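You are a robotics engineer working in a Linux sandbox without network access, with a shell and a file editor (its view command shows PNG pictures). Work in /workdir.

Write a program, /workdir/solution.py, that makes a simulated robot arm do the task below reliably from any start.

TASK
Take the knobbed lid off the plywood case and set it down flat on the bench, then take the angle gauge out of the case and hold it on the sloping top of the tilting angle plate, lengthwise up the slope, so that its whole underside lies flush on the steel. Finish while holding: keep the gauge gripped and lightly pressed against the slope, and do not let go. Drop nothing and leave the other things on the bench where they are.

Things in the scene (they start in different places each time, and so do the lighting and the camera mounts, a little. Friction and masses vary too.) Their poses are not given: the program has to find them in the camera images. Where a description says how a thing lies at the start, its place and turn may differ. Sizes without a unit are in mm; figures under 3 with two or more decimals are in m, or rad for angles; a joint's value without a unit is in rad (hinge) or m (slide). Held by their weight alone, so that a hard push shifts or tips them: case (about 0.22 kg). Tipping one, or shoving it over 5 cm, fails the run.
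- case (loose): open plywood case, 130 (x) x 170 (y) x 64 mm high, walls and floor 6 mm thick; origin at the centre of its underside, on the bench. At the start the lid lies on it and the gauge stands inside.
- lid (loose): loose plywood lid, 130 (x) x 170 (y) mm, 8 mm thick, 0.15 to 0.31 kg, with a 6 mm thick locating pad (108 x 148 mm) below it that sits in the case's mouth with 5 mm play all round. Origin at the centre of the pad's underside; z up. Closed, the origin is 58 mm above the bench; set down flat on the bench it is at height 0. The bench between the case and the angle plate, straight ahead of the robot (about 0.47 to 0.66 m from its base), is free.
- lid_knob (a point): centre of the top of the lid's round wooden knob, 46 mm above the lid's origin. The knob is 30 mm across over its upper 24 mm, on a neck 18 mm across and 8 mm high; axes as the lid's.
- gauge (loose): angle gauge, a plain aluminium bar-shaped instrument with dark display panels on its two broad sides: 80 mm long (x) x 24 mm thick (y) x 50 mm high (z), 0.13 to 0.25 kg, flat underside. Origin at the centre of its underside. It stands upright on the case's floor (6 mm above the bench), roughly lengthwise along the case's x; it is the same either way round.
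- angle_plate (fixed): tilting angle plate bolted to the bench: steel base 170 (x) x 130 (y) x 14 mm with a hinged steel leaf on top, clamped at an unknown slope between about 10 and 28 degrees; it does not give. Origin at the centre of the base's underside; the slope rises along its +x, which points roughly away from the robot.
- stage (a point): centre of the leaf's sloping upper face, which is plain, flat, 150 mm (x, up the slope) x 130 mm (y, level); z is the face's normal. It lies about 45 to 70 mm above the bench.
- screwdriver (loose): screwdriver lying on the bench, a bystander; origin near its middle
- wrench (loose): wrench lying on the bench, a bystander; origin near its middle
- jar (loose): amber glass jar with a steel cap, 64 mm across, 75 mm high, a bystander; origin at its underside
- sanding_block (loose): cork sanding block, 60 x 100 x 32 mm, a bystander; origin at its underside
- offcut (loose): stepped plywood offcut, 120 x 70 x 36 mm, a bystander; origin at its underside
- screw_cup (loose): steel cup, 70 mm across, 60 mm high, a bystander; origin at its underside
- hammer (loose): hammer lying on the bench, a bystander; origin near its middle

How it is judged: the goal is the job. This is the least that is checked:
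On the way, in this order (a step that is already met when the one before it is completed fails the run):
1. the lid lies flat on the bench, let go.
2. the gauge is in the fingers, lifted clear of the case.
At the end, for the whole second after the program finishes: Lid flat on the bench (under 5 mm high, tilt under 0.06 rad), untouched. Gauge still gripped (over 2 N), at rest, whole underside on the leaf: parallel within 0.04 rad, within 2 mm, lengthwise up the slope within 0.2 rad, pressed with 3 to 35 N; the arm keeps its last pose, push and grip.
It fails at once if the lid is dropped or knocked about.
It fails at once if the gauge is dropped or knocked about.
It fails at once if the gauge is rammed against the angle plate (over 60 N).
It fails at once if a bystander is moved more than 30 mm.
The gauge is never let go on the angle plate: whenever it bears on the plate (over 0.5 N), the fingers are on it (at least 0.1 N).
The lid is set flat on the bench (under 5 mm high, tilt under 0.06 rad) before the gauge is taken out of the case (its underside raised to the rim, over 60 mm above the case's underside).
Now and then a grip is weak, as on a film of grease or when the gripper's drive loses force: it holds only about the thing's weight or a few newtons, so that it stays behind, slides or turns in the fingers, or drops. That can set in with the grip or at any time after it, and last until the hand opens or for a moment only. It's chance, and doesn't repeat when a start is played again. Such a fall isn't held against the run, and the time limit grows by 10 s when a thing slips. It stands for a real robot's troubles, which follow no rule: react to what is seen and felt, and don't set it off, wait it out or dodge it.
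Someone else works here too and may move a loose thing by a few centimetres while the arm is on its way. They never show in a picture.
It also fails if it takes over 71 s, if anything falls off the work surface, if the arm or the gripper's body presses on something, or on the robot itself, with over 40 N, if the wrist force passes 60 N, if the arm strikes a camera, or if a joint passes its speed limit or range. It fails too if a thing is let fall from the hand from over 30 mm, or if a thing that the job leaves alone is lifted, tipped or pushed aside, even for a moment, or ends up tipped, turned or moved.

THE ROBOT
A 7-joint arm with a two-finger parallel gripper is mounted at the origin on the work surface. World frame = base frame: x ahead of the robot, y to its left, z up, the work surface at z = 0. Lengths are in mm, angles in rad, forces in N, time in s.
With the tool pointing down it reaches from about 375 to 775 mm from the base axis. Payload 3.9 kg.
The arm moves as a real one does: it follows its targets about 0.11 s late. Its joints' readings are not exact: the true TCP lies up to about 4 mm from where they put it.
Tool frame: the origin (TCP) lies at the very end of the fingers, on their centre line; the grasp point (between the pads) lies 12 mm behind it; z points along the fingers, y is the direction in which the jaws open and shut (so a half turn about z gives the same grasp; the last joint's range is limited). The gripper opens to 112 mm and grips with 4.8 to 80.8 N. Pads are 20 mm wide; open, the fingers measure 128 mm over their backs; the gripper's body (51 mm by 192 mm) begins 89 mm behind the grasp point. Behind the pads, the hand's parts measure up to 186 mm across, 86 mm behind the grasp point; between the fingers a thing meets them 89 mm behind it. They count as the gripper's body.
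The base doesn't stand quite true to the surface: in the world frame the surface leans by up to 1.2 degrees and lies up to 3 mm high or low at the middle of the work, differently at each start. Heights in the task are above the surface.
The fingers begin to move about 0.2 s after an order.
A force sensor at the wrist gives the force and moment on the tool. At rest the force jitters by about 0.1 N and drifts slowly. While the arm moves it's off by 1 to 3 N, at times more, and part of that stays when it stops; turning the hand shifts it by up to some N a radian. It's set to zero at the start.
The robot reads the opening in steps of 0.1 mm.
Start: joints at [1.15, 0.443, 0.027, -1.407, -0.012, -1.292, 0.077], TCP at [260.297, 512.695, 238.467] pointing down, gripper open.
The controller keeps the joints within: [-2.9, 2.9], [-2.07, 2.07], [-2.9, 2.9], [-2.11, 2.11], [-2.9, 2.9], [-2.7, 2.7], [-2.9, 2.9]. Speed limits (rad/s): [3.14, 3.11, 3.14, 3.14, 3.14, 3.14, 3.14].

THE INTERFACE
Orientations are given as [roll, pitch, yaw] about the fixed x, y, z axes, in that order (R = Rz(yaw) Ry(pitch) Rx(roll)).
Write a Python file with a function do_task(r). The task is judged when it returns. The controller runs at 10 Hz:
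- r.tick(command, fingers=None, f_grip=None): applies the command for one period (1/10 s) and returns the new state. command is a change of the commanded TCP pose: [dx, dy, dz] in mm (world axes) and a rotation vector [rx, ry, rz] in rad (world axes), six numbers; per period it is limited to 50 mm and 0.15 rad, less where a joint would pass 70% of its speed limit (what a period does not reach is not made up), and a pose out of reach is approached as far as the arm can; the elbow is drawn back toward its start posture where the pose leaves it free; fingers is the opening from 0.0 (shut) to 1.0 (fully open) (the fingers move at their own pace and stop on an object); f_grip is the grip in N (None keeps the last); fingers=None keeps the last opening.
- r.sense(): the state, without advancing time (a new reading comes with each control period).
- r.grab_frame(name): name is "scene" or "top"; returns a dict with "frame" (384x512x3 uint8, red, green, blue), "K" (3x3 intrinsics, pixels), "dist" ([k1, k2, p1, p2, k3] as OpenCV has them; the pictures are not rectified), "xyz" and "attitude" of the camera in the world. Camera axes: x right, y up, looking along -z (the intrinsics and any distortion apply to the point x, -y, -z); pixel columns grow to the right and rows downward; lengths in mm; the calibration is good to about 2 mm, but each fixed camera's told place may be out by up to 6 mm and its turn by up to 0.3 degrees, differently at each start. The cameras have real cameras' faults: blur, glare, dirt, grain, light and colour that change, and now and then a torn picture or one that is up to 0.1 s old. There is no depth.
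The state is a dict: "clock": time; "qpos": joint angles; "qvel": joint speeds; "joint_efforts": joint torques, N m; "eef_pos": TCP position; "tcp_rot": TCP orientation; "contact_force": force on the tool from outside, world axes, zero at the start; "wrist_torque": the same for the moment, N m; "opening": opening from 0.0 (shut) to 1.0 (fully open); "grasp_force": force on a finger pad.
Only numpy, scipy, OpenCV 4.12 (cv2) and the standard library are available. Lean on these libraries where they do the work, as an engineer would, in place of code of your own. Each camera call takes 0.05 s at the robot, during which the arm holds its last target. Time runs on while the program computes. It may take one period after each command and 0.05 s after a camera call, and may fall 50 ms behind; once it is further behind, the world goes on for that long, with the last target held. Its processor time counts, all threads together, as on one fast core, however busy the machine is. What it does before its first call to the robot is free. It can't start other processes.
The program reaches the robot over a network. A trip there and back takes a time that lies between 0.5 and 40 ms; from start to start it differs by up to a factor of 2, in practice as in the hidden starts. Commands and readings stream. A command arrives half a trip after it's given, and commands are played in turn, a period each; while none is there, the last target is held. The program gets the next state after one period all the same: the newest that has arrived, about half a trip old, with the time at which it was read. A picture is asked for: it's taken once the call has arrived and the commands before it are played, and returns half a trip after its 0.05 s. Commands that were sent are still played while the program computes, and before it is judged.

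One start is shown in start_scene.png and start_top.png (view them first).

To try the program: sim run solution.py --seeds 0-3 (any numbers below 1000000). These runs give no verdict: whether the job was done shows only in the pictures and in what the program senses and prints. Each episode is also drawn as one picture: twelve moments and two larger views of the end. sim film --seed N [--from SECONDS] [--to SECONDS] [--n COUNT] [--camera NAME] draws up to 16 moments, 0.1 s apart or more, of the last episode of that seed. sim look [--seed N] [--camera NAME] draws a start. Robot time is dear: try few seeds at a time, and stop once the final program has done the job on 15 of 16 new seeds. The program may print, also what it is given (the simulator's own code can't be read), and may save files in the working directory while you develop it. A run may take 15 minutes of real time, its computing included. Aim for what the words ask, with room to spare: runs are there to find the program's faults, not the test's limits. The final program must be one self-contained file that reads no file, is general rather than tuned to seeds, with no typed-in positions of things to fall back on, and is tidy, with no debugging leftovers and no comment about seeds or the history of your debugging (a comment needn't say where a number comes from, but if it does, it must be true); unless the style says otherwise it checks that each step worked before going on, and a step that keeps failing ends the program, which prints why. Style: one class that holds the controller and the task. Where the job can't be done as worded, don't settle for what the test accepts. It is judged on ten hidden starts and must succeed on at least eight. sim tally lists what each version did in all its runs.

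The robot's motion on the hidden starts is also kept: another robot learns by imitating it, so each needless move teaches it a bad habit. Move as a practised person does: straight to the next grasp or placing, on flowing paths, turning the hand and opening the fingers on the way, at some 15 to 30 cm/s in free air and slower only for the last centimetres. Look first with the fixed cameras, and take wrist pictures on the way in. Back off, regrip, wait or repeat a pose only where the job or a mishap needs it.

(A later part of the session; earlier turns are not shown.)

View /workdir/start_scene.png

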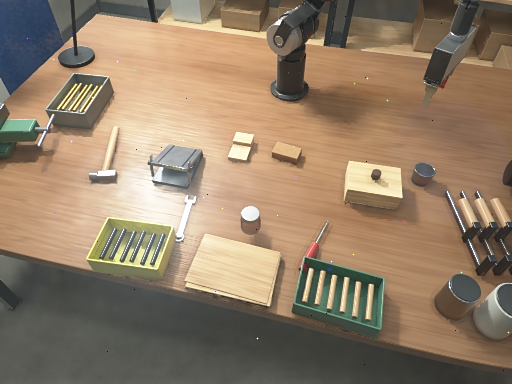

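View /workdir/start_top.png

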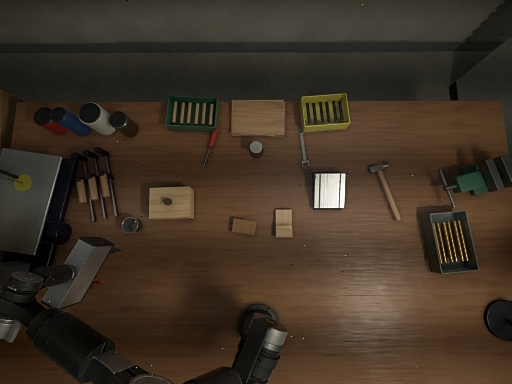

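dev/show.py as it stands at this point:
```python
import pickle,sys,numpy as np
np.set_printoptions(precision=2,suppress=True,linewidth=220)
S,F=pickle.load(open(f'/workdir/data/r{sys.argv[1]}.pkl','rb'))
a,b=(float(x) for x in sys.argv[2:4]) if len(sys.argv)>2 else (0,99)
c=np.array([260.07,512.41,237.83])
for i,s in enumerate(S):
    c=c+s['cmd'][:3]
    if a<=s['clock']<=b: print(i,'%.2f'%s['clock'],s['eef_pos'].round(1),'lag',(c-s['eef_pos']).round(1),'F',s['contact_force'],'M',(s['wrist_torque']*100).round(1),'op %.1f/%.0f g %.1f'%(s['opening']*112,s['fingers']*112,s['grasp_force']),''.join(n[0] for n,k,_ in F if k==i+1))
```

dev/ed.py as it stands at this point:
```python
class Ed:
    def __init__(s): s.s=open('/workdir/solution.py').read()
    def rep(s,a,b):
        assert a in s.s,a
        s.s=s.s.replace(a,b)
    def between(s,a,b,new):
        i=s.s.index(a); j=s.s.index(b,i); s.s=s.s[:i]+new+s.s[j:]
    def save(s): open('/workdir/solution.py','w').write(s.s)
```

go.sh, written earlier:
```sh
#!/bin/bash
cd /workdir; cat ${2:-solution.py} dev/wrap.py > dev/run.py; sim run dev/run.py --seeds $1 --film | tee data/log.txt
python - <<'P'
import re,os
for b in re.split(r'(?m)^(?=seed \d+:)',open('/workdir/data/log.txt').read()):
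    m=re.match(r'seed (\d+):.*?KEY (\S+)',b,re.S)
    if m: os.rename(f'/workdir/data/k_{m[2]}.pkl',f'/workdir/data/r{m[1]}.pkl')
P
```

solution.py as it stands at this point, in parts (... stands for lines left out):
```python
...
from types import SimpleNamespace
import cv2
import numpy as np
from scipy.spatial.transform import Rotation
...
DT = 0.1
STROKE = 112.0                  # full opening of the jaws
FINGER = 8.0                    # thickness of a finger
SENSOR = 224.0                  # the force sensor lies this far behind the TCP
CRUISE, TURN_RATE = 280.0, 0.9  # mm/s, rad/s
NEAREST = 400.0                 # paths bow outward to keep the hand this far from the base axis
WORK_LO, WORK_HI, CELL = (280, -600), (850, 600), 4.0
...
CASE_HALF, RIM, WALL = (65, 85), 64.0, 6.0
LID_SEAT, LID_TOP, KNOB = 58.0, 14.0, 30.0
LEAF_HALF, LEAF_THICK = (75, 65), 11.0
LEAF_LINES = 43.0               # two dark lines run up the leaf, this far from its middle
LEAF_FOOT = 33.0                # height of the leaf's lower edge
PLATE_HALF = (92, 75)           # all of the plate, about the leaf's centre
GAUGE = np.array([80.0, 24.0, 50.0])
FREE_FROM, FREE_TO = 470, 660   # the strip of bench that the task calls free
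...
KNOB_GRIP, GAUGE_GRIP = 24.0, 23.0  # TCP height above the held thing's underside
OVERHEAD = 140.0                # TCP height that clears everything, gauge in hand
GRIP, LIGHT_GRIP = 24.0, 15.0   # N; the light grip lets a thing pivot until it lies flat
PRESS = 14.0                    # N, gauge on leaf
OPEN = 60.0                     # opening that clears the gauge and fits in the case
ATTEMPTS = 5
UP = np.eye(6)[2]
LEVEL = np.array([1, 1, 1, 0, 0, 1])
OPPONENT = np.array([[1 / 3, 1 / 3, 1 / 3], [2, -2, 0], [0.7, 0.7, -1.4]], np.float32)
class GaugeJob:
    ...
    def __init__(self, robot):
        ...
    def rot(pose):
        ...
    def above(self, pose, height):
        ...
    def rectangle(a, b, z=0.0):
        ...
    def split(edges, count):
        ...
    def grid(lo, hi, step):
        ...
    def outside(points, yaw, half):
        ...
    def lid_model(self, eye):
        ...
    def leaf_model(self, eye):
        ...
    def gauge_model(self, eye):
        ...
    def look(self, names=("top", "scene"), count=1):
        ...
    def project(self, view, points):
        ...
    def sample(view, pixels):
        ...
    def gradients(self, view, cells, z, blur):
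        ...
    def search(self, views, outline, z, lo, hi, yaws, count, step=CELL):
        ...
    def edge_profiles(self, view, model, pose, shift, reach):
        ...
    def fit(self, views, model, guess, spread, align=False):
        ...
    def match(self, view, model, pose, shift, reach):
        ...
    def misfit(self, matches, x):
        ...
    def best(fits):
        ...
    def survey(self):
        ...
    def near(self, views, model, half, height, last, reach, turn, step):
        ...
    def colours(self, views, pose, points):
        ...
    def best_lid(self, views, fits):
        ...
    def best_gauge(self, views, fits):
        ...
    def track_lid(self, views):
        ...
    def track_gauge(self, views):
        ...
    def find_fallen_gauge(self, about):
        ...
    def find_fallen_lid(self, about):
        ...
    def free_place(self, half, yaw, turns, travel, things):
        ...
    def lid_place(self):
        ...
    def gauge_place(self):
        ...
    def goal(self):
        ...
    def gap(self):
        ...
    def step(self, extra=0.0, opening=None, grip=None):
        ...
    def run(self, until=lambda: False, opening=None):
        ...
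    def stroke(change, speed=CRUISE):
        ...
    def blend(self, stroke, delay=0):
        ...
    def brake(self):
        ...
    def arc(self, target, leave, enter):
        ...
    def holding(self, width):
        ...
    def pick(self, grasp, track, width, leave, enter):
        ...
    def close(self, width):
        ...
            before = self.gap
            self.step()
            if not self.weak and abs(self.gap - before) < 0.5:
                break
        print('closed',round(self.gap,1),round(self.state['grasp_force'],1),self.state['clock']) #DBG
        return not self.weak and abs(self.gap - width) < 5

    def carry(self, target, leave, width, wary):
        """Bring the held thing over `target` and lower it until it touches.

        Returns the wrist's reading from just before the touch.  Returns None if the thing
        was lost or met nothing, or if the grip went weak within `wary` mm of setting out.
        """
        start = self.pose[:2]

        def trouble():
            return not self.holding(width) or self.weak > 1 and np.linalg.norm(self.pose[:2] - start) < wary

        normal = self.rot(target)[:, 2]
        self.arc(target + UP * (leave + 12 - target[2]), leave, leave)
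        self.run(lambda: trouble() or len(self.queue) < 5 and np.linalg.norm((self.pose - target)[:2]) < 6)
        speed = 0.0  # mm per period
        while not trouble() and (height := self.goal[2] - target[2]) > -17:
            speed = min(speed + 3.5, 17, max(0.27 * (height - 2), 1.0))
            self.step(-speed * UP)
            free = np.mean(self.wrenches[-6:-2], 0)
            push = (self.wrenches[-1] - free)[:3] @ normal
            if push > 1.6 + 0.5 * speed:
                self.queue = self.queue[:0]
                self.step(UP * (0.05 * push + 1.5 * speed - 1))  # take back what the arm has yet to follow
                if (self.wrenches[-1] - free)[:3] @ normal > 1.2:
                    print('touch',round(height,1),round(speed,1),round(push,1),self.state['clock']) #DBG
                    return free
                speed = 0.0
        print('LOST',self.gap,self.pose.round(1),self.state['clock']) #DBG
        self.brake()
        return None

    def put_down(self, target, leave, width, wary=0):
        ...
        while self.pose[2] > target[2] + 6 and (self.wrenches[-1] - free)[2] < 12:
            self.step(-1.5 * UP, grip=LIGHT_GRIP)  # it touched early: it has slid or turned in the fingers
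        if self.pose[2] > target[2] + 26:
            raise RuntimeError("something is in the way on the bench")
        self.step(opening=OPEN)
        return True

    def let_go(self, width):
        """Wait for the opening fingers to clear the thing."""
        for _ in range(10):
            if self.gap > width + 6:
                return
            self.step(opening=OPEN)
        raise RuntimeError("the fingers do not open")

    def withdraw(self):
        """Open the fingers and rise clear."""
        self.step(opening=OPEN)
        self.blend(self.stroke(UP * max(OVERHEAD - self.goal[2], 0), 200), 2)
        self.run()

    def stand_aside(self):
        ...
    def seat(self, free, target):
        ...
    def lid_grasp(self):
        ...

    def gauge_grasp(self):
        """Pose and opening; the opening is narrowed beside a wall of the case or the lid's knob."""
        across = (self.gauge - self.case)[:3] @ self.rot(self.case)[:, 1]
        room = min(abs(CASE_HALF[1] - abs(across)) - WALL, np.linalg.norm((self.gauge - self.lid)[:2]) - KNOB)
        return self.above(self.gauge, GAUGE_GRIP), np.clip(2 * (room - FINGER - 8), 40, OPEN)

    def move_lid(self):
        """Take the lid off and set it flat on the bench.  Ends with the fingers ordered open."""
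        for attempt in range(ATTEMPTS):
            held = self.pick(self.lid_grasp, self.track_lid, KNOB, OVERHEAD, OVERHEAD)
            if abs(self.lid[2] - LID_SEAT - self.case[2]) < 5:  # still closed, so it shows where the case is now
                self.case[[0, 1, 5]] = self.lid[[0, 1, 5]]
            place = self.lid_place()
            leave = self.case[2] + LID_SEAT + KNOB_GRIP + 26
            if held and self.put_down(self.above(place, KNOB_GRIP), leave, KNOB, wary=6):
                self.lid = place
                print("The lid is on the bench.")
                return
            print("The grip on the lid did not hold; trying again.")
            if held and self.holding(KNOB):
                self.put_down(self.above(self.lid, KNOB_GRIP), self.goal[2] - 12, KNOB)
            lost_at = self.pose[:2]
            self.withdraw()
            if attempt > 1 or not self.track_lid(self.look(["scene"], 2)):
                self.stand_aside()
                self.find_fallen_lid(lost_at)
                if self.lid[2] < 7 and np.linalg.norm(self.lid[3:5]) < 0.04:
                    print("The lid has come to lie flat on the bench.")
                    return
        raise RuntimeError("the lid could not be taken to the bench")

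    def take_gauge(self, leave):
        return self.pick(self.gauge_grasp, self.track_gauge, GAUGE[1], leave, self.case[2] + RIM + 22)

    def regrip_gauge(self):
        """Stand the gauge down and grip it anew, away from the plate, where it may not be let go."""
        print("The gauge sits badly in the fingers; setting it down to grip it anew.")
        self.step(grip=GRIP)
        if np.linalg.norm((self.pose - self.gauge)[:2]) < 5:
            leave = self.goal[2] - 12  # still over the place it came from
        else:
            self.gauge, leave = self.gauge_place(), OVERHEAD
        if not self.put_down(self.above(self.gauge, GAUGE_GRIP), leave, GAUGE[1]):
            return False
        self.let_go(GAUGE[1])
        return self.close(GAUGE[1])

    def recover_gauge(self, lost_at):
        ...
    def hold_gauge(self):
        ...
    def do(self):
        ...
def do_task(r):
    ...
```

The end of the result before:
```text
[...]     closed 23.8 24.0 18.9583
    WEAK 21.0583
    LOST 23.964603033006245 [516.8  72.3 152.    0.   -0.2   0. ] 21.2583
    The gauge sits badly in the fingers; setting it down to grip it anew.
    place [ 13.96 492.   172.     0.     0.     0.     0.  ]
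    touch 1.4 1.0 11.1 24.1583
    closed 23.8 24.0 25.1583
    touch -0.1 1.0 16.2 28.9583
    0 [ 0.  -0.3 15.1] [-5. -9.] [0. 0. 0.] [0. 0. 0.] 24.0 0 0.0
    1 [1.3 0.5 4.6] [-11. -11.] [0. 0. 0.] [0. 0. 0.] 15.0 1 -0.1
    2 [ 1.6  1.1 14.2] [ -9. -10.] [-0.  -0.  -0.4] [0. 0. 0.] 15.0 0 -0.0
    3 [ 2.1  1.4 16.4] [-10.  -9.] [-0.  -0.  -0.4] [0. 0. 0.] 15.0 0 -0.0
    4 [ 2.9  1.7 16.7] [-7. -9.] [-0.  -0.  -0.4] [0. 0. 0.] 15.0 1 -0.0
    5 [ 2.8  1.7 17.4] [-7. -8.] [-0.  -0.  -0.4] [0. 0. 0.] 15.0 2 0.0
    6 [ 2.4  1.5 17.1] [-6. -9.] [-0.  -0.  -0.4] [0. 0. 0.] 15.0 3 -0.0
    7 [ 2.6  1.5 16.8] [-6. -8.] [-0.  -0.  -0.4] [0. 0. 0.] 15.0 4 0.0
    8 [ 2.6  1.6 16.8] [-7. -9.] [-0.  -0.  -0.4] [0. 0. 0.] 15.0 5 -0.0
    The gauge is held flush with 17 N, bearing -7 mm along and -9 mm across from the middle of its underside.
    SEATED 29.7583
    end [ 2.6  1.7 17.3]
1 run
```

```bash
cd /workdir; python dev/show.py 31 10.1 12.0;  python dev/show.py 32 11.8 13; python dev/show.py 31 3.8 4.8; sim tally | tail -12
```

```text
92 10.10 [436.6 207.4  33.8] lag [-0.3 -0.6 -0.8] F [ 0.3  -3.58 -0.19] M [-4.5  0.4  4.2] op 40.4/0 g 0.0 
93 10.20 [436.6 207.5  33.9] lag [-0.3 -0.7 -0.8] F [ 0.31 -3.67 -0.27] M [-3.3 -0.8  4.7] op 28.0/0 g 0.0 
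94 10.30 [436.6 207.6  33.9] lag [-0.3 -0.8 -0.8] F [ 0.42 -3.96  1.2 ] M [-7.  -5.5  4.1] op 23.8/0 g 23.9 
95 10.40 [436.6 207.5  33.9] lag [-0.3 -0.8 -0.8] F [ 0.75 -4.28  1.44] M [-15.7 -10.8   3.8] op 23.8/0 g 23.9 
96 10.50 [436.4 207.7  33.8] lag [-0.1 -0.9  0.3] F [ 0.67 -4.02  0.14] M [-9.6 -4.8  5.1] op 24.0/0 g 5.7 
97 10.60 [436.4 207.7  33.8] lag [-0.1 -0.9  4.8] F [ 0.85 -3.77 -0.29] M [-6.4 -9.4  4.8] op 24.0/0 g 5.1 
98 10.70 [433.5 206.6  34.5] lag [2.8 0.2 9. ] F [ 0.5  -3.51 -1.18] M [ 6.3 -5.8  2.6] op 24.0/0 g 5.1 
99 10.80 [433.1 206.   39.2] lag [3.2 0.8 6.4] F [-0.17 -3.6  -0.01] M [-7.7  5.   5.3] op 24.0/0 g 5.1 
100 10.90 [434.8 206.6  43.5] lag [1.5 0.2 2.1] F [ 0.19 -3.87 -0.58] M [-5.9  2.2  6.3] op 24.0/0 g 5.1 
101 11.00 [435.4 207.1  45. ] lag [ 1.  -0.2  0.5] F [-0.29 -4.06 -0.43] M [-5.9 -1.   4.5] op 24.0/0 g 5.1 
102 11.10 [435.6 207.   45.5] lag [ 0.8 -0.2 -2.7] F [-0.03 -3.63 -0.3 ] M [-3.6  1.6  2.2] op 24.0/0 g 5.1 
103 11.20 [436.  207.9  45.3] lag [ 0.3 -1.  -4.7] F [-0.25 -4.51 -0.04] M [-14.3   9.9   5.8] op 24.0/0 g 5.1 
104 11.30 [438.1 209.6  45.1] lag [-1.8 -2.7 -6. ] F [-0.12 -3.82  0.39] M [-6.5  6.7  6.5] op 24.0/0 g 5.1 
105 11.40 [438.9 209.6  43.9] lag [-2.6 -2.7 -5.9] F [ 0.78 -3.43  0.77] M [ 8.3 -4.8  4.7] op 24.0/0 g 5.1 
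106 11.50 [438.2 208.7  41.4] lag [-1.8 -1.8 -4.3] F [ 0.9  -3.57  0.6 ] M [ 8.  -4.4  4. ] op 24.0/0 g 5.1 
107 11.60 [437.5 207.9  39.1] lag [-1.2 -1.  -3.1] F [ 0.65 -2.94  0.33] M [ 9.4 -4.3  4.6] op 24.0/0 g 5.1 
108 11.70 [437.2 207.5  37.4] lag [-0.8 -0.7 -2.4] F [ 0.73 -3.    0.42] M [ 9.  -4.1  5. ] op 24.0/0 g 5.1 
109 11.80 [436.9 207.4  36. ] lag [-0.6 -0.5 -2. ] F [ 0.54 -2.94  0.69] M [ 9.5 -6.5  5.4] op 24.0/0 g 5.1 
110 11.90 [436.9 207.2  34.8] lag [-0.5 -0.4 -1.8] F [ 0.56 -3.    0.93] M [10.5 -4.7  3.5] op 24.0/0 g 5.1 
111 12.00 [436.9 207.2  33.7] lag [-0.5 -0.3 -1.7] F [ 0.54 -3.02  0.68] M [ 9.8 -3.7  4.5] op 24.0/0 g 5.1 
109 11.81 [ 576.5 -272.8   31.9] lag [-0.1 -0.3 -0.1] F [-1.64  1.86 -0.01] M [-0.5 -1.1  1.3] op 40.4/0 g 0.0 
110 11.91 [ 576.4 -272.7   31.7] lag [-0.  -0.4  0.2] F [-2.    1.79  0.01] M [-0.5 -0.1  2.1] op 28.0/0 g 0.0 
111 12.01 [ 576.3 -272.9   31.6] lag [ 0.  -0.2  0.2] F [-3.42  2.73  5.92] M [28.7 32.8  4.4] op 23.8/0 g 24.0 
112 12.11 [ 576.4 -273.    31.6] lag [ 0.  -0.2  0.2] F [-6.1   4.37 13.1 ] M [71.  84.2  5.3] op 23.8/0 g 24.0 
113 12.21 [ 576.3 -272.9   31.2] lag [ 0.1 -0.3  1.6] F [-1.61  1.25  0.45] M [-11.2  -3.5   1.3] op 24.0/0 g 6.4 
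114 12.31 [ 576.3 -272.9   31.1] lag [ 0.1 -0.3  5.6] F [-2.1   1.26  0.34] M [-6.   7.4  0.8] op 24.0/0 g 6.0 
115 12.41 [ 575.7 -272.4   33.1] lag [ 0.7 -0.7  7.9] F [-1.29  1.77 -0.21] M [-7.3 -3.3  2. ] op 24.0/0 g 6.0 
116 12.51 [ 574.6 -271.9   37.6] lag [ 1.8 -1.2  5.1] F [-2.    1.34  0.07] M [-6.1  0.4  1.5] op 24.0/0 g 6.0 
117 12.61 [ 574.5 -272.    40.8] lag [ 1.8 -1.   1.9] F [-2.25  1.79 -0.35] M [2.4 2.9 1.1] op 24.0/0 g 6.0 
118 12.71 [ 575.4 -272.1   42.1] lag [ 1.  -0.7  0.6] F [-1.94  2.   -0.59] M [2.7 4.7 2.7] op 24.0/0 g 6.0 
119 12.81 [ 575.8 -272.2   42.3] lag [ 0.6 -0.4 -2. ] F [-1.99  1.81  0.16] M [-0.9  6.8  0.6] op 24.0/0 g 6.0 
120 12.91 [ 576.  -272.2   42.3] lag [ 0.4 -0.4 -3.7] F [-2.    1.99  0.32] M [-3.2  6.1  2. ] op 24.0/0 g 6.0 
31 3.84 [442.9 219.3  84.6] lag [0.5 0.1 1.5] F [ 0.36 -3.75 -2.6 ] M [-2.7 -0.6  5.6] op 29.5/0 g 24.0 
32 3.94 [443.  219.5  85.3] lag [ 0.4 -0.1  0.7] F [ 0.22 -3.78 -2.42] M [-4.2 -1.7  5.1] op 29.5/0 g 24.0 
33 4.04 [443.5 219.7  86.6] lag [-0.2 -0.3  4.3] F [ 0.91 -3.65 -2.84] M [-0.9 -3.1  3.2] op 29.5/0 g 24.0 
34 4.14 [442.5 218.6  91. ] lag [ 1.5 -0.4 14.1] F [-0.31 -3.48 -5.07] M [-5.4  1.   5.7] op 29.9/0 g 4.8 
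35 4.24 [442.2 216.6 103.6] lag [ 4.9 -3.3 15.7] F [-0.36 -3.4  -2.92] M [1.3 2.8 4.3] op 29.9/0 g 4.8 
36 4.34 [446.8 212.6 117.7] lag [  6.9 -10.    6.4] F [-0.25 -2.25 -2.27] M [8.  4.5 4.9] op 29.9/0 g 4.8 
37 4.44 [454.3 202.5 124.4] lag [  9.7 -16.5  -0.3] F [-0.01 -3.22 -0.81] M [7.8 3.1 4.9] op 29.9/0 g 4.8 
38 4.54 [464.5 186.3 126.8] lag [ 12.1 -20.8  -2.7] F [ 0.42 -3.51 -3.14] M [3.  5.4 5.6] op 29.9/0 g 4.8 
39 4.64 [477.4 166.4 129. ] lag [ 12.4 -22.4  -4.9] F [ 0.13 -3.63 -2.21] M [-0.5  0.2  4.2] op 29.9/0 g 4.8 
40 4.74 [490.7 144.7 129.5] lag [ 12.3 -22.3  -5.4] F [ 1.01 -3.37 -3.66] M [-4.1 -0.5  5.5] op 29.9/0 g 4.8 
version 8, dev/run.py: 1 runs, on seeds 22; peak wrist force 18 N, highest fall 74 mm, largest shift of a thing to be left alone 0 mm
version 9, dev/run.py: 2 runs, on seeds 23-24; peak wrist force 19 N, highest fall 30 mm, largest shift of a thing to be left alone 0 mm
version 10, dev/run.py: 1 runs, on seeds 25; peak wrist force 28 N, highest fall 4 mm, largest shift of a thing to be left alone 0 mm
version 11, dev/run.py: 1 runs, on seeds 26; peak wrist force 16 N, highest fall 15 mm, largest shift of a thing to be left alone 0 mm
version 12, dev/run.py: 1 runs, on seeds 27; peak wrist force 34 N, highest fall 0 mm, largest shift of a thing to be left alone 0 mm
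version 13, dev/run.py: 1 runs, on seeds 28; peak wrist force 20 N, highest fall 0 mm, largest shift of a thing to be left alone 0 mm
version 14, dev/run.py: 2 runs, on seeds 29-30; peak wrist force 36 N, highest fall 0 mm, largest shift of a thing to be left alone 0 mm
version 15, dev/run.py: 1 runs, on seeds 20; peak wrist force 20 N, highest fall 87 mm, largest shift of a thing to be left alone 0 mm
version 16, dev/run.py: 1 runs, on seeds 23; peak wrist force 14 N, highest fall 25 mm, largest shift of a thing to be left alone 0 mm
version 17, dev/run.py: 1 runs, on seeds 31; peak wrist force 25 N, highest fall 0 mm, largest shift of a thing to be left alone 0 mm
version 18, dev/run.py: 1 runs, on seeds 32; peak wrist force 19 N, highest fall 0 mm, largest shift of a thing to be left alone 0 mm
The program as it stands hasn't run.
```

```bash
cd /workdir/dev; python - <<'E'
from ed import Ed
e=Ed()
e.rep("def carry(self, target, leave, width, wary):","def carry(self, target, leave, width, wary=0, beyond=17):")
e.rep("was lost or met nothing, or if the grip went weak within `wary` mm of setting out.","was lost, if it met nothing by `beyond` mm below the target, or if the grip went weak\n        within `wary` mm of setting out.")
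e.rep("> -17:","> -beyond:")
e.between("    def let_go(","    def withdraw",'''    def put_back(self, grasp, width):
        """Lower a barely lifted thing to where it was gripped and order the fingers open."""
        self.carry(grasp, self.goal[2] - 12, width, beyond=0)
        self.step(opening=OPEN)

    def let_go(self, width):
        """Wait for the opening fingers to clear the thing."""
        for _ in range(10):
            if self.gap > width + 6:
                return
            self.step()
        raise RuntimeError("the fingers do not open")

''')
e.between("    def move_lid","    def take_gauge",'''    def move_lid(self):
        """Take the lid off and set it flat on the bench.  Ends with the fingers ordered open."""
        held = False
        for attempt in range(ATTEMPTS):
            held = held or self.pick(self.lid_grasp, self.track_lid, KNOB, OVERHEAD, OVERHEAD)
            if abs(self.lid[2] - LID_SEAT - self.case[2]) < 5:  # still closed, so it shows where the case is now
                self.case[[0, 1, 5]] = self.lid[[0, 1, 5]]
            place = self.lid_place()
            leave = self.case[2] + LID_SEAT + KNOB_GRIP + 26
            if held and self.put_down(self.above(place, KNOB_GRIP), leave, KNOB, wary=6):
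                self.lid = place
                print("The lid is on the bench.")
                return
            if held and self.holding(KNOB):
                print("The grip on the lid is weak; gripping it anew.")
                self.put_back(self.above(self.lid, KNOB_GRIP), KNOB)
                self.let_go(KNOB)
                held = self.close(KNOB)
                if held:
                    continue
            print("The lid is not in the fingers; looking for it.")
            held, lost_at = False, self.pose[:2]
            self.withdraw()
            if attempt > 1 or not self.track_lid(self.look(["scene"], 2)):
                self.stand_aside()
                self.find_fallen_lid(lost_at)
                if self.lid[2] < 7 and np.linalg.norm(self.lid[3:5]) < 0.04:
                    print("The lid has come to lie flat on the bench.")
                    return
        raise RuntimeError("the lid could not be taken to the bench")

''')
e.between("        self.step(grip=GRIP)\n        if np.linalg","        self.let_go(GAUGE[1])",'''        if np.linalg.norm((self.pose - self.gauge)[:2]) < 8:
            self.put_back(self.above(self.gauge, GAUGE_GRIP), GAUGE[1])
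        else:
            self.step(grip=GRIP)
            self.gauge = self.gauge_place()
            if not self.put_down(self.above(self.gauge, GAUGE_GRIP), OVERHEAD, GAUGE[1]):
                return False
''')
e.rep('''        if not self.holding''','''        if not self.holding''') if 0 else None
e.save()
E
cd ..; F="grep -v -e KEY -e printed -e drawn"
INJ="WEAK=lambda k,p,p0: k=='gauge' and p[2]-p0[2]>0.5" dev/go.sh 33 | $F
INJ="WEAK=lambda k,p,p0: k=='lid' and p[2]-p0[2]>0.3" dev/go.sh 8 | $F
cp solution.py dev/dbg.py; grep -v '#DBG' dev/dbg.py > solution.py; python -m pyflakes solution.py; awk 'length>120' solution.py; cat solution.py
```

```text
seed 33: ran (25.88 s, 0.27 s of it while the program computed)
  peaks (forces smoothed over 0.04 s; joint_speed as a share of its limit): {'wrist_N': 18.05, 'joint_speed': 0.21}
    lid [ 521.45  -378.39    59.889   -0.011    0.008   -0.235] 0.75 leaf [545.285 207.67   63.222   0.     -0.319   0.026] 0.82
    track lid [ 0.68  0.56  0.03 -0.    0.   -0.  ] 0.73 0.94
    closed 29.5 24.0 5.625
    place [ 14.   564.   -16.     0.     0.     0.    -0.24]
    touch -3.4 1.0 10.4 9.925
    The lid is on the bench.
    track gauge [-3.97 15.31 -0.02 -0.    0.   -0.13] 1.2
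    track gauge [ 2.05 -2.55 -0.01 -0.   -0.    0.06] 1.03
    closed 23.8 24.0 13.3833
    WEAK 13.6833
    LOST 23.964603033006245 [ 518.2 -362.5   74.1   -0.     0.    -0.4] 13.8833
    The gauge sits badly in the fingers; setting it down to grip it anew.
    LOST 23.964603033006245 [ 520.2 -365.1   30.4   -0.    -0.    -0.3] 15.8833
    closed 23.8 24.0 16.8833
    touch -4.5 1.0 4.5 22.4833
    0 [-0.8 -0.5  6.4] [26. -1.] [0. 0. 0.] [0. 0. 0.] 24.0 0 0.0
    1 [-0.2 -0.4  2. ] [26.  3.] [-0.   0.  -0.3] [0. 0. 0.] 15.0 0 -0.2
    2 [-1.1 -0.3  5.8] [29.  3.] [-0.   0.  -0.7] [0. 0. 0.] 15.0 0 -0.0
    3 [-1.2 -0.4  7.2] [33.  2.] [-0.  0. -1.] [0. 0. 0.] 15.0 0 -0.0
    4 [-1.7 -0.1  8.3] [34. -2.] [-0.   0.  -1.3] [0. 0. 0.] 15.0 0 -0.0
    5 [-2.8 -0.2 13.5] [28. -5.] [-0.   0.  -1.5] [0. 0. 0.] 15.0 0 -0.0
    6 [-3.3 -0.3 15.9] [23. -5.] [-0.   0.  -1.6] [ 0.    -0.002  0.   ] 15.0 0 -0.0
    7 [-2.9 -0.1 15.2] [18. -6.] [-0.   0.  -1.6] [ 0.    -0.002  0.   ] 15.0 1 -0.0
    8 [-2.1 -0.2 15.4] [15. -6.] [-0.   0.  -1.6] [ 0.    -0.002  0.   ] 15.0 2 -0.0
    9 [-2.6 -0.4 15.5] [13. -7.] [-0.   0.  -1.6] [ 0.    -0.002  0.   ] 15.0 3 -0.0
    10 [-2.7 -0.4 15.4] [12. -6.] [-0.   0.  -1.6] [ 0.    -0.002  0.   ] 15.0 4 -0.0
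    11 [-2.8 -0.4 15.5] [12. -6.] [-0.   0.  -1.6] [ 0.    -0.002  0.   ] 15.0 5 -0.0
    The gauge is held flush with 15 N, bearing 12 mm along and -6 mm across from the middle of its underside.
    SEATED 23.5833
    end [-3.4 -0.5 16.5]
1 run
seed 8: ran (33.61 s, 0.29 s of it while the program computed)
  peaks (forces smoothed over 0.04 s; joint_speed as a share of its limit): {'wrist_N': 35.61, 'joint_speed': 0.27}
    lid [501.124 178.239  57.236  -0.001   0.008  -0.062] 0.73 leaf [ 552.014 -174.761   65.095   -0.001   -0.361   -0.159] 0.82
    track lid [ 0.49 -0.11  0.03 -0.    0.    0.  ] 0.72 0.81
    closed 29.5 24.0 3.85
    place [ 95.02 552.     8.     0.     0.     0.    -1.46]
    WEAK 3.85
    LOST 29.85534344335415 [501.3 177.7 100.2  -0.    0.   -0.1] 4.05
    The grip on the lid is weak; gripping it anew.
    LOST 29.85534344335415 [501.6 178.1  80.8  -0.    0.   -0.1] 5.75
    closed 29.5 24.0 6.65
    place [ 95.02 552.     8.     0.     0.     0.    -1.46]
    touch -2.6 1.0 4.1 10.95
    The lid is on the bench.
    track gauge [ -3.59 -18.39  -0.04  -0.     0.    -0.02] 1.17
    track gauge [ 0.72 -0.83  0.02 -0.    0.    0.02] 1.09
    closed 23.8 24.0 14.8083
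    touch -3.6 1.0 13.5 19.5083
    0 [-2.3  0.2 15. ] [27.  7.] [0. 0. 0.] [0. 0. 0.] 24.0 0 0.0
    1 [-1.3 -0.5  9.5] [25.  7.] [0. 0. 0.] [0. 0. 0.] 15.0 1 0.0
    2 [-1.2 -0.4  9.7] [24.  6.] [0. 0. 0.] [0. 0. 0.] 15.0 2 0.0
    3 [ 0.1 -0.2  2.4] [16.  5.] [0. 0. 0.] [0. 0. 0.] 13.5 3 0.1
    4 [ 0.  -0.5  2.4] [8. 6.] [-0.  -0.  -0.4] [0. 0. 0.] 13.4 0 0.1
    5 [ 0.4 -0.   2.6] [-15.   9.] [-0.  -0.  -0.8] [0. 0. 0.] 13.4 0 0.3
    6 [ 0.6 -0.1  2.9] [-14.  13.] [-0.  -0.  -1.2] [0. 0. 0.] 13.4 0 0.9
    7 [0.6 0.4 2.4] [-17.   8.] [-0.  -0.  -1.6] [0. 0. 0.] 13.4 0 1.4
    8 [ 0.8 -0.1  2.7] [-25.  17.] [-0. -0. -2.] [0. 0. 0.] 13.4 0 1.9
    9 [ 0.6 -0.1  2.6] [-20.  20.] [-0.  -0.  -2.4] [0. 0. 0.] 13.4 0 2.3
    10 [0.1 0.1 2.5] [-9. 27.] [-0.  -0.  -2.8] [0. 0. 0.] 13.4 0 2.6
    11 [0.5 0.3 2.5] [-6. 26.] [-0.  -0.  -3.2] [0. 0. 0.] 13.4 0 2.9
    12 [ 0.4 -0.4  2.4] [-6. 20.] [-0.  -0.  -3.6] [0. 0. 0.] 13.4 0 3.3
    13 [-0.1 -0.4  2.4] [-13.  12.] [-0. -0. -4.] [0. 0. 0.] 13.4 0 3.6
    14 [ 0.1 -0.5  2.5] [-13.  10.] [-0.  -0.  -4.4] [0. 0. 0.] 13.4 0 4.0
    15 [ 0.1 -0.7  2.8] [-11.  18.] [-0.  -0.  -4.8] [0. 0. 0.] 13.4 0 4.3
    16 [ 0.1 -0.5  2.6] [-8. 20.] [-0.  -0.  -5.2] [0. 0. 0.] 13.4 0 4.7
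    The gauge sits badly in the fingers; setting it down to grip it anew.
    place [  19.04  508.   -352.      0.      0.      0.     -0.16]
    touch -1.6 1.0 4.1 25.2083
    closed 23.8 24.0 26.2083
    touch -5.6 1.0 13.4 30.5083
    0 [-1.3  1.6 13. ] [28.  3.] [0. 0. 0.] [0. 0. 0.] 24.0 0 0.0
    1 [0.8 0.1 3.9] [27.  2.] [-0. -0. -0.] [0. 0. 0.] 15.0 0 0.0
    2 [0.5 0.1 2.2] [27. -1.] [-0.  -0.  -0.4] [0. 0. 0.] 15.0 0 -0.1
    3 [ 0.4  1.  13.8] [17. -2.] [-0.  -0.  -0.8] [0. 0. 0.] 15.0 0 0.2
    4 [ 0.8  1.1 15.3] [14.  1.] [-0.  -0.  -0.8] [0. 0. 0.] 15.0 1 0.2
    5 [ 1.1  1.1 15.3] [13.  4.] [-0.  -0.  -0.8] [0. 0. 0.] 15.0 2 0.2
    6 [ 1.6  1.1 15.6] [11.  5.] [-0.  -0.  -0.8] [0. 0. 0.] 15.0 3 0.2
    7 [ 2.   1.1 15.6] [9. 5.] [-0.  -0.  -0.8] [0. 0. 0.] 15.0 4 0.2
    8 [ 2.5  1.  15.7] [7. 6.] [-0.  -0.  -0.8] [0. 0. 0.] 15.0 5 0.2
    The gauge is held flush with 16 N, bearing 7 mm along and 6 mm across from the middle of its underside.
    SEATED 31.3083
    end [ 1.2  1.2 18.8]
1 run
"""Take the lid off the case, then hold the angle gauge flush on the angle plate.

Things are found by fitting their edges in the two fixed cameras.  Moves are overlapping
smooth strokes, and every set-down ends by feel.  A pose is [x, y, z, roll, pitch, yaw] in
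mm and rad; for the hand, zero angles mean fingers straight down, jaws opening along y.
"""
from types import SimpleNamespace

import cv2
import numpy as np
from scipy.spatial.transform import Rotation

# Robot
DT = 0.1
STROKE = 112.0                  # full opening of the jaws
FINGER = 8.0                    # thickness of a finger
SENSOR = 224.0                  # the force sensor lies this far behind the TCP
CRUISE, TURN_RATE = 280.0, 0.9  # mm/s, rad/s
NEAREST = 400.0                 # paths bow outward to keep the hand this far from the base axis
WORK_LO, WORK_HI, CELL = (280, -600), (850, 600), 4.0

# Things (HALF: half the length and width)
CASE_HALF, RIM, WALL = (65, 85), 64.0, 6.0
LID_SEAT, LID_TOP, KNOB = 58.0, 14.0, 30.0
LEAF_HALF, LEAF_THICK = (75, 65), 11.0
LEAF_LINES = 43.0               # two dark lines run up the leaf, this far from its middle
LEAF_FOOT = 33.0                # height of the leaf's lower edge
PLATE_HALF = (92, 75)           # all of the plate, about the leaf's centre
GAUGE = np.array([80.0, 24.0, 50.0])
FREE_FROM, FREE_TO = 470, 660   # the strip of bench that the task calls free

# Handling
KNOB_GRIP, GAUGE_GRIP = 24.0, 23.0  # TCP height above the held thing's underside
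OVERHEAD = 140.0                # TCP height that clears everything, gauge in hand
GRIP, LIGHT_GRIP = 24.0, 15.0   # N; the light grip lets a thing pivot until it lies flat
PRESS = 14.0                    # N, gauge on leaf
OPEN = 60.0                     # opening that clears the gauge and fits in the case
ATTEMPTS = 5

UP = np.eye(6)[2]
LEVEL = np.array([1, 1, 1, 0, 0, 1])
OPPONENT = np.array([[1 / 3, 1 / 3, 1 / 3], [2, -2, 0], [0.7, 0.7, -1.4]], np.float32)


class GaugeJob:
    """The controller and the task."""

    def __init__(self, robot):
        cv2.setNumThreads(1)
        self.r = robot
        self.state = robot.sense()
        turn = Rotation.from_euler("xyz", self.state["tcp_rot"]) * Rotation.from_euler("x", np.pi)
        self.pose = np.r_[self.state["eef_pos"], turn.as_euler("xyz")]  # as commanded
        self.home = self.pose.copy()
        self.queue = np.zeros((0, 6))  # planned change of pose, one row per period
        self.wrenches = []             # wrist readings, N and N mm
        self.weak = 0                  # periods since the pads last pressed with the full grip
        self.shift = {"top": np.zeros(2), "scene": np.zeros(2)}  # pixels that make the cameras agree
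        self.lid = self.case = self.leaf = self.gauge = None
        self.cells = self.grid(WORK_LO, WORK_HI, CELL)
        self.clutter = None            # 0 to 1 for each cell of the bench

    # ------------------------------------------------------------------ geometry

    @staticmethod
    def rot(pose):
        return Rotation.from_euler("xyz", pose[3:6]).as_matrix()

    def above(self, pose, height):
        """The pose moved along its own z."""
        return pose + np.r_[self.rot(pose)[:, 2] * height, 0, 0, 0]

    @staticmethod
    def rectangle(a, b, z=0.0):
        """The edges of a level rectangle: +y side, -x end, -y side, +x end."""
        corners = np.array([[a, b, z], [-a, b, z], [-a, -b, z], [a, -b, z]], float)
        return np.stack([corners, np.roll(corners, -1, 0)], 1)

    @staticmethod
    def split(edges, count):
        t = np.linspace(0.04, 0.96, count + 1)[:, None]
        points = edges[:, :1] * (1 - t) + edges[:, 1:] * t
        return np.stack([points[:, :-1], points[:, 1:]], 2).reshape(-1, 2, 3)

    @staticmethod
    def grid(lo, hi, step):
        axes = np.arange(lo[0], hi[0], step), np.arange(lo[1], hi[1], step)
        return np.stack(np.meshgrid(*axes, indexing="ij"), -1)

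    @staticmethod
    def outside(points, yaw, half):
        """Distance of points from a turned rectangle about the origin."""
        local = points @ Rotation.from_euler("z", yaw).as_matrix()[:2, :2]
        return np.linalg.norm((abs(local) - half).clip(0), axis=-1)

    # A model gives the edges seen from `eye` (in the thing's own frame) and how many of
    # them, from the first on, are thin dark lines rather than steps in colour.

    def lid_model(self, eye):
        angle = np.linspace(0, 2 * np.pi, 11) + np.arctan2(eye[1], eye[0]) + np.pi / 2
        ring = 15.4 * np.c_[np.cos(angle), np.sin(angle), 0 * angle]
        knob = np.stack([ring[:-1], ring[1:]], 1)
        knob[:5, :, 2], knob[5:, :, 2] = 45, 23  # far half of its top, near half of its foot
        return np.concatenate([self.split(self.rectangle(*CASE_HALF, LID_TOP), 3), knob]), 0

    def leaf_model(self, eye):
        parts = [self.rectangle(70, LEAF_LINES)[[0, 2]], self.rectangle(*LEAF_HALF)]
        if eye[0] > eye[2]:
            parts.append(self.rectangle(*LEAF_HALF, -LEAF_THICK)[[3]])
        return self.split(np.concatenate(parts), 4), 8

    def gauge_model(self, eye):
        top = self.rectangle(*GAUGE[:2] / 2, GAUGE[2])
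        return np.concatenate([self.split(top[[0, 2]], 3), self.split(top[[1, 3]], 2)]), 0

    # -------------------------------------------------------------------- vision

    def look(self, names=("top", "scene"), count=1):
        """Pictures in log colour: brightness, red-green, yellow-blue."""
        views = []
        for name in names:
            shots = [self.r.grab_frame(name) for _ in range(count)]
            rgb = np.mean([shot["frame"] for shot in shots], 0, dtype=np.float32)
            shot = shots[0]
            axes = Rotation.from_euler("xyz", shot["attitude"]).as_matrix() * [1, -1, -1]
            views.append(SimpleNamespace(name=name, K=shot["K"], dist=shot["dist"], xyz=shot["xyz"], axes=axes,
                                         image=cv2.transform(cv2.log(rgb + 15), OPPONENT)))
        return views

    def project(self, view, points):
        local = (points - view.xyz) @ view.axes
        xy = local[..., :2] / local[..., 2:]
        r2 = (xy ** 2).sum(-1, keepdims=True)
        xy = xy * (1 + r2 * (view.dist[0] + r2 * view.dist[1]))
        return xy * view.K.diagonal()[:2] + view.K[:2, 2] + self.shift[view.name]

    @staticmethod
    def sample(view, pixels):
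        return cv2.remap(view.image, pixels.astype(np.float32), None, cv2.INTER_LINEAR,
                         borderMode=cv2.BORDER_REPLICATE)

    def gradients(self, view, cells, z, blur):
        """Colour gradients along x and y of the picture laid onto the level plane at z."""
        plan = self.sample(view, self.project(view, np.dstack([cells, np.full(cells.shape[:2], z)])))
        plan = cv2.GaussianBlur(plan, (0, 0), blur)
        return cv2.Sobel(plan, -1, 0, 1, scale=1 / 8), cv2.Sobel(plan, -1, 1, 0, scale=1 / 8)

    def search(self, views, outline, z, lo, hi, yaws, count, step=CELL):
        """The best few (x, y, yaw) at which edges run along a level outline at height z."""
        half = int(np.linalg.norm(outline[..., :2], axis=-1).max() / step) + 2
        cells = self.grid(np.subtract(lo, half * step), np.add(hi, half * step), step)
        field = 0
        for view in views:
            gx, gy = self.gradients(view, cells, z, 0.7)
            xx, yy, xy = (gx * gx).sum(2), (gy * gy).sum(2), (gx * gy).sum(2)
            field = field + np.dstack([xx - yy, 2 * xy]) / (xx + yy + (step / 80) ** 2)[..., None]
        scores = []
        for yaw in yaws:
            template = np.zeros((2 * half + 1, 2 * half + 1, 2), np.float32)
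            for p, q in (outline @ Rotation.from_euler("z", yaw).as_matrix().T)[..., 1::-1] / step + half:
                twice = 2 * np.arctan2(*(q - p))
                cv2.line(template, (p * 16).astype(int), (q * 16).astype(int),
                         (-np.cos(twice), -np.sin(twice)), shift=4)
            scores.append(cv2.matchTemplate(field, template / (template ** 2).sum(), cv2.TM_CCORR))
        scores = np.array(scores)
        best, found = scores.max(0), []
        for _ in range(count):
            i, j = np.unravel_index(best.argmax(), best.shape)
            found.append((*cells[i + half, j + half], yaws[scores[:, i, j].argmax()]))
            cv2.circle(best, (int(j), int(i)), 5, -1, -1)
        return found

    def edge_profiles(self, view, model, pose, shift, reach):
        """Edge strength in the picture across each model edge, to `reach` pixels either side."""
        R = self.rot(pose)
        edges, lines = model(R.T @ (view.xyz - pose[:3]))
        ends = self.project(view, edges @ R.T + pose[:3]) + shift
        along = ends[:, 1] - ends[:, 0]
        normal = along[:, ::-1] * [1, -1] / np.linalg.norm(along, axis=1, keepdims=True)
        offsets = np.arange(-reach - 1.5, reach + 1.51, 0.25)
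        pixels = (ends[:, None, None, 0] + along[:, None, None] * np.linspace(0.1, 0.9, 7)[:, None, None]
                  + normal[:, None, None] * offsets[:, None])
        colour = self.sample(view, pixels.reshape(len(edges), -1, 2)).reshape(*pixels.shape[:3], 3).mean(1)
        strength = np.linalg.norm(colour[:, 8:-4] - colour[:, 4:-8], axis=2)
        left, middle, right = colour[:lines, :-12, 0], colour[:lines, 6:-6, 0], colour[:lines, 12:, 0]
        strength[:lines] = (np.minimum(left, right) / 2 + (left + right) / 4 - middle).clip(0)
        return edges.mean(1), normal, (normal * ends.mean(1)).sum(1), offsets[6:-6], strength

    def fit(self, views, model, guess, spread, align=False):
        """Draw a model onto the pictures' edges; `spread` is how far the guess may be out.

        Each picture may also slide a little, or with `align` by its camera's whole error.
< truncated lines 279-449 >
...earest room on the bench for the gauge and the open fingers."""
        travel = 0.1 * np.linalg.norm(self.cells - self.pose[:2], axis=2)
        travel[abs(np.linalg.norm(self.cells, axis=2) - 570) > 130] = np.inf
        return self.free_place((50, 50), self.pose[5], [0], travel, [(self.lid, CASE_HALF)])

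    # -------------------------------------------------------------------- motion

    @property
    def goal(self):
        return self.pose + self.queue.sum(0)

    @property
    def gap(self):
        return self.state["opening"] * STROKE

    def step(self, extra=0.0, opening=None, grip=None):
        """Play one period of the plan, plus an extra change of pose."""
        target = self.pose + self.queue[:1].sum(0) + extra
        self.queue = self.queue[1:]
        turn = Rotation.from_matrix(self.rot(target) @ self.rot(self.pose).T).as_rotvec()
        self.state = self.r.tick(np.r_[target[:3] - self.pose[:3], turn],
                                 None if opening is None else opening / STROKE, grip)
        self.pose = target
        self.weak = 0 if self.state["grasp_force"] > 0.7 * GRIP else self.weak + 1
        self.wrenches.append(np.r_[self.state["contact_force"], 1000 * np.asarray(self.state["wrist_torque"])])

    def run(self, until=lambda: False, opening=None):
        while len(self.queue) and not until():
            self.step(opening=opening)

    @staticmethod
    def stroke(change, speed=CRUISE):
        """One smooth move, as a change of pose per period."""
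        periods = max(np.linalg.norm(change[:3]) / speed, np.linalg.norm(change[3:]) / TURN_RATE) / DT
        ramp = int(np.clip(np.sqrt(periods * speed) / 5, 3, 6))
        shape = np.convolve(np.ones(max(int(np.ceil(periods)), 2)), np.hanning(ramp + 2)[1:-1])
        return np.outer(shape / shape.sum(), change)

    def blend(self, stroke, delay=0):
        end = delay + len(stroke)
        self.queue = np.pad(self.queue, ((0, max(end - len(self.queue), 0)), (0, 0)))
        self.queue[delay:end] += stroke

    def brake(self):
        self.queue = np.outer([0.5, 0.2], self.queue[:1].sum(0))

    def arc(self, target, leave, enter):
        """Plan rise, crossing and descent as one flowing path.

        The hand moves sideways only above `leave` as it sets out and above `enter` as it arrives.
        """
        start, now = self.goal, len(self.queue)
        top = max(leave, enter) + 12
        rise = self.stroke(UP * max(top - start[2], 0), 200)
        descent = self.stroke(UP * (target[2] - min(top, enter + 40)), 160)
        change = target - start - rise.sum(0) - descent.sum(0)
        cross = self.stroke(change)
        share = (np.linalg.norm(cross, axis=1) + 1e-9).cumsum()
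        share /= share[-1]
        hand_from, hand_to = (self.above(pose, SENSOR)[:2] for pose in (start, target))
        line = hand_from + np.outer(share, hand_to - hand_from)
        radius = np.linalg.norm(line, axis=1)
        bow = max(min(NEAREST, radius[0], radius[-1]) - radius.min(), 0) * np.sin(np.pi * share) / radius
        cross[:, :2] += np.diff(line * bow[:, None], axis=0, prepend=0)
        gone = share * (np.linalg.norm(change[:2]) + 60 * np.linalg.norm(change[3:]))
        t_cross = max(np.sum(start[2] + rise[:, 2].cumsum() < leave) - np.sum(gone < 3), 0)
        t_down = (t_cross + np.sum(gone < gone[-1] - 3) + 1
                  - np.sum(target[2] - descent[::-1, 2].cumsum() > enter))
        self.blend(rise, now)
        self.blend(cross, now + t_cross)
        self.blend(descent, now + max(t_down, len(rise) - 2))

    def holding(self, width):
        return self.gap > width - 7

    def pick(self, grasp, track, width, leave, enter):
        """Go to grasp(), with a last look on the way in, and grip; tell whether that worked."""
        target, opening = grasp()
        self.arc(target, leave, enter)
        self.run(lambda: np.linalg.norm((self.goal - self.pose)[:2]) < 6 and self.pose[2] < enter + 15, opening)
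        if not track(self.look(["scene"])):  # someone may have moved it meanwhile
            track(self.look(["scene"], 2))
        latest, opening = grasp()
        change = latest - target
        if np.linalg.norm(change[:2]) > 10 or abs(change[5]) > 0.25:
            self.queue = self.queue[:0]
            self.arc(latest, enter - 12, enter - 12)
        elif np.linalg.norm(change[:2]) > 4:
            self.blend(self.stroke(change))
        free = np.mean(self.wrenches[-3:], 0)[2]
        self.run(lambda: len(self.queue) <= 1 or self.wrenches[-1][2] > free + 10, opening)
        if self.wrenches[-1][2] > free + 10:
            self.queue = self.queue[:0]
            self.step(UP * 20)  # the fingers came down on something
            return False
        return self.close(width)

    def close(self, width):
        """Grip; tell whether something of this width is firmly held."""
        self.step(opening=0, grip=GRIP)
        for _ in range(14):
            before = self.gap
            self.step()
            if not self.weak and abs(self.gap - before) < 0.5:
                break
        return not self.weak and abs(self.gap - width) < 5

    def carry(self, target, leave, width, wary=0, beyond=17):
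        """Bring the held thing over `target` and lower it until it touches.

        Returns the wrist's reading from just before the touch.  Returns None if the thing
        was lost, if it met nothing by `beyond` mm below the target, or if the grip went weak
        within `wary` mm of setting out.
        """
        start = self.pose[:2]

        def trouble():
            return not self.holding(width) or self.weak > 1 and np.linalg.norm(self.pose[:2] - start) < wary

        normal = self.rot(target)[:, 2]
        self.arc(target + UP * (leave + 12 - target[2]), leave, leave)
        self.run(lambda: trouble() or len(self.queue) < 5 and np.linalg.norm((self.pose - target)[:2]) < 6)
        speed = 0.0  # mm per period
        while not trouble() and (height := self.goal[2] - target[2]) > -beyond:
            speed = min(speed + 3.5, 17, max(0.27 * (height - 2), 1.0))
            self.step(-speed * UP)
            free = np.mean(self.wrenches[-6:-2], 0)
            push = (self.wrenches[-1] - free)[:3] @ normal
            if push > 1.6 + 0.5 * speed:
                self.queue = self.queue[:0]
                self.step(UP * (0.05 * push + 1.5 * speed - 1))  # take back what the arm has yet to follow
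                if (self.wrenches[-1] - free)[:3] @ normal > 1.2:
                    return free
                speed = 0.0
        self.brake()
        return None

    def put_down(self, target, leave, width, wary=0):
        """Carry the held thing to the bench and order the fingers open; tell whether it got there."""
        free = self.carry(target, leave, width, wary)
        if free is None:
            if self.holding(width) and not self.weak:
                raise RuntimeError("the bench is not where it should be")
            return False
        while self.pose[2] > target[2] + 6 and (self.wrenches[-1] - free)[2] < 12:
            self.step(-1.5 * UP, grip=LIGHT_GRIP)  # it touched early: it has slid or turned in the fingers
        if self.pose[2] > target[2] + 26:
            raise RuntimeError("something is in the way on the bench")
        self.step(opening=OPEN)
        return True

    def put_back(self, grasp, width):
        """Lower a barely lifted thing to where it was gripped and order the fingers open."""
        self.carry(grasp, self.goal[2] - 12, width, beyond=0)
        self.step(opening=OPEN)

    def let_go(self, width):
        """Wait for the opening fingers to clear the thing."""
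        for _ in range(10):
            if self.gap > width + 6:
                return
            self.step()
        raise RuntimeError("the fingers do not open")

    def withdraw(self):
        """Open the fingers and rise clear."""
        self.step(opening=OPEN)
        self.blend(self.stroke(UP * max(OVERHEAD - self.goal[2], 0), 200), 2)
        self.run()

    def stand_aside(self):
        """Go back to the start pose, where the arm hides nothing from the cameras."""
        self.arc(self.home, OVERHEAD, OVERHEAD)
        self.run()

    def seat(self, free, target):
        """Press the gauge on the leaf until the load bears steadily, well inside its underside.

        The load can only bear there when the whole face is down.  Fails if the gauge slides in the fingers.
        """
        loads, calm, slid = [], 0, 0.0
        for count in range(70):
            R = self.rot(self.pose)
            force, moment = (self.wrenches[-1] - free).reshape(2, 3) @ R
            moment = moment + np.cross([0, 0, SENSOR + GAUGE_GRIP], force)
            loads.append([-moment[1], moment[0], force[2]])
            recent = np.mean(loads[-3:], 0)
            centre = recent[:2] / max(recent[2], 2)  # of pressure, on the underside
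            flush = abs(centre) < ((31, 10.5) if calm else (28, 9.5))
            calm = calm + 1 if flush.all() and abs(force[2] - PRESS) < (6 if calm else 4.5) else 0
            if calm > 5 and np.ptp(np.array(loads)[-5:, 2]) < 1.5:
                print(f"The gauge is held flush with {recent[2]:.0f} N, bearing {centre[0]:.0f} mm along "
                      f"and {centre[1]:.0f} mm across from the middle of its underside.")
                return True
            move, turn = np.zeros((2, 3))
            if not calm:
                if count > 3 and abs(force[2] - PRESS) < 5:
                    tip = 0.002 * np.sign(centre) * ~flush  # rock about the loaded edge
                    turn[:2] = tip[1], -tip[0]
                move = np.cross(turn, [*-centre.clip(-GAUGE[:2] / 2, GAUGE[:2] / 2), GAUGE_GRIP])
                move[2] += np.clip(0.04 * (force[2] - PRESS), -0.4, 0.7)
                if count > 5 and not flush[0] and force[2] < PRESS - 2:
                    move[2] -= 0.5  # it rests on one end and is pivoting down
            before = self.state["eef_pos"]
            self.step(np.r_[R @ move, turn], grip=LIGHT_GRIP)
            slid += flush[0] * (before - self.state["eef_pos"]) @ R[:, 2]
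            if slid > 5 or (self.state["eef_pos"] - target[:3]) @ R[:, 2] < -16 or not self.holding(GAUGE[1]):
                break
        return False

    # ---------------------------------------------------------------------- task

    def lid_grasp(self):
        return self.above(self.lid, KNOB_GRIP), OPEN + 12

    def gauge_grasp(self):
        """Pose and opening; the opening is narrowed beside a wall of the case or the lid's knob."""
        across = (self.gauge - self.case)[:3] @ self.rot(self.case)[:, 1]
        room = min(abs(CASE_HALF[1] - abs(across)) - WALL, np.linalg.norm((self.gauge - self.lid)[:2]) - KNOB)
        return self.above(self.gauge, GAUGE_GRIP), np.clip(2 * (room - FINGER - 8), 40, OPEN)

    def move_lid(self):
        """Take the lid off and set it flat on the bench.  Ends with the fingers ordered open."""
        held = False
        for attempt in range(ATTEMPTS):
            held = held or self.pick(self.lid_grasp, self.track_lid, KNOB, OVERHEAD, OVERHEAD)
            if abs(self.lid[2] - LID_SEAT - self.case[2]) < 5:  # still closed, so it shows where the case is now
                self.case[[0, 1, 5]] = self.lid[[0, 1, 5]]
            place = self.lid_place()
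            leave = self.case[2] + LID_SEAT + KNOB_GRIP + 26
            if held and self.put_down(self.above(place, KNOB_GRIP), leave, KNOB, wary=6):
                self.lid = place
                print("The lid is on the bench.")
                return
            if held and self.holding(KNOB):
                print("The grip on the lid is weak; gripping it anew.")
                self.put_back(self.above(self.lid, KNOB_GRIP), KNOB)
                self.let_go(KNOB)
                held = self.close(KNOB)
                if held:
                    continue
            print("The lid is not in the fingers; looking for it.")
            held, lost_at = False, self.pose[:2]
            self.withdraw()
            if attempt > 1 or not self.track_lid(self.look(["scene"], 2)):
                self.stand_aside()
                self.find_fallen_lid(lost_at)
                if self.lid[2] < 7 and np.linalg.norm(self.lid[3:5]) < 0.04:
                    print("The lid has come to lie flat on the bench.")
                    return
        raise RuntimeError("the lid could not be taken to the bench")

    def take_gauge(self, leave):
        return self.pick(self.gauge_grasp, self.track_gauge, GAUGE[1], leave, self.case[2] + RIM + 22)

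    def regrip_gauge(self):
        """Stand the gauge down and grip it anew, away from the plate, where it may not be let go."""
        print("The gauge sits badly in the fingers; setting it down to grip it anew.")
        if np.linalg.norm((self.pose - self.gauge)[:2]) < 8:
            self.put_back(self.above(self.gauge, GAUGE_GRIP), GAUGE[1])
        else:
            self.step(grip=GRIP)
            self.gauge = self.gauge_place()
            if not self.put_down(self.above(self.gauge, GAUGE_GRIP), OVERHEAD, GAUGE[1]):
                return False
        self.let_go(GAUGE[1])
        return self.close(GAUGE[1])

    def recover_gauge(self, lost_at):
        print("The gauge is not in the fingers; looking for it.")
        self.withdraw()
        if np.linalg.norm(lost_at - self.gauge[:2]) > 60 or not self.track_gauge(self.look(["scene"], 2)):
            self.stand_aside()
            self.find_fallen_gauge(lost_at)
        return self.take_gauge(OVERHEAD - 12)

    def hold_gauge(self):
        """Take the gauge out of the case and press it flush on the leaf."""
        # A plate close to the base is easier to reach a little way up its slope.
        uphill = np.clip(0.4 * (520 - np.linalg.norm(self.leaf[:2])), 0, 18)
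        target = self.leaf + np.r_[self.rot(self.leaf) @ [uphill, 0, GAUGE_GRIP], 0, 0, 0]
        self.gauge = self.case + UP * WALL
        views = self.look()
        seen = self.track_gauge(views) or self.track_gauge(views[1:])  # the arm may hide it from above
        self.let_go(KNOB)
        held = self.take_gauge(self.lid[2] + 60) if seen else self.recover_gauge(self.gauge[:2])
        for attempt in range(1, ATTEMPTS + 1):
            if held:
                free = self.carry(target, OVERHEAD, GAUGE[1], wary=np.inf)
                if free is not None and self.seat(free, target):
                    return
            if attempt < ATTEMPTS:
                held = self.regrip_gauge() if held and self.holding(GAUGE[1]) else self.recover_gauge(self.pose[:2])
        raise RuntimeError("the gauge could not be held flush on the leaf")

    def do(self):
        try:
            self.survey()
            self.move_lid()
            self.hold_gauge()
        except RuntimeError as reason:
            print(f"Stopped: {reason}.")


def do_task(r):
    GaugeJob(r).do()
```

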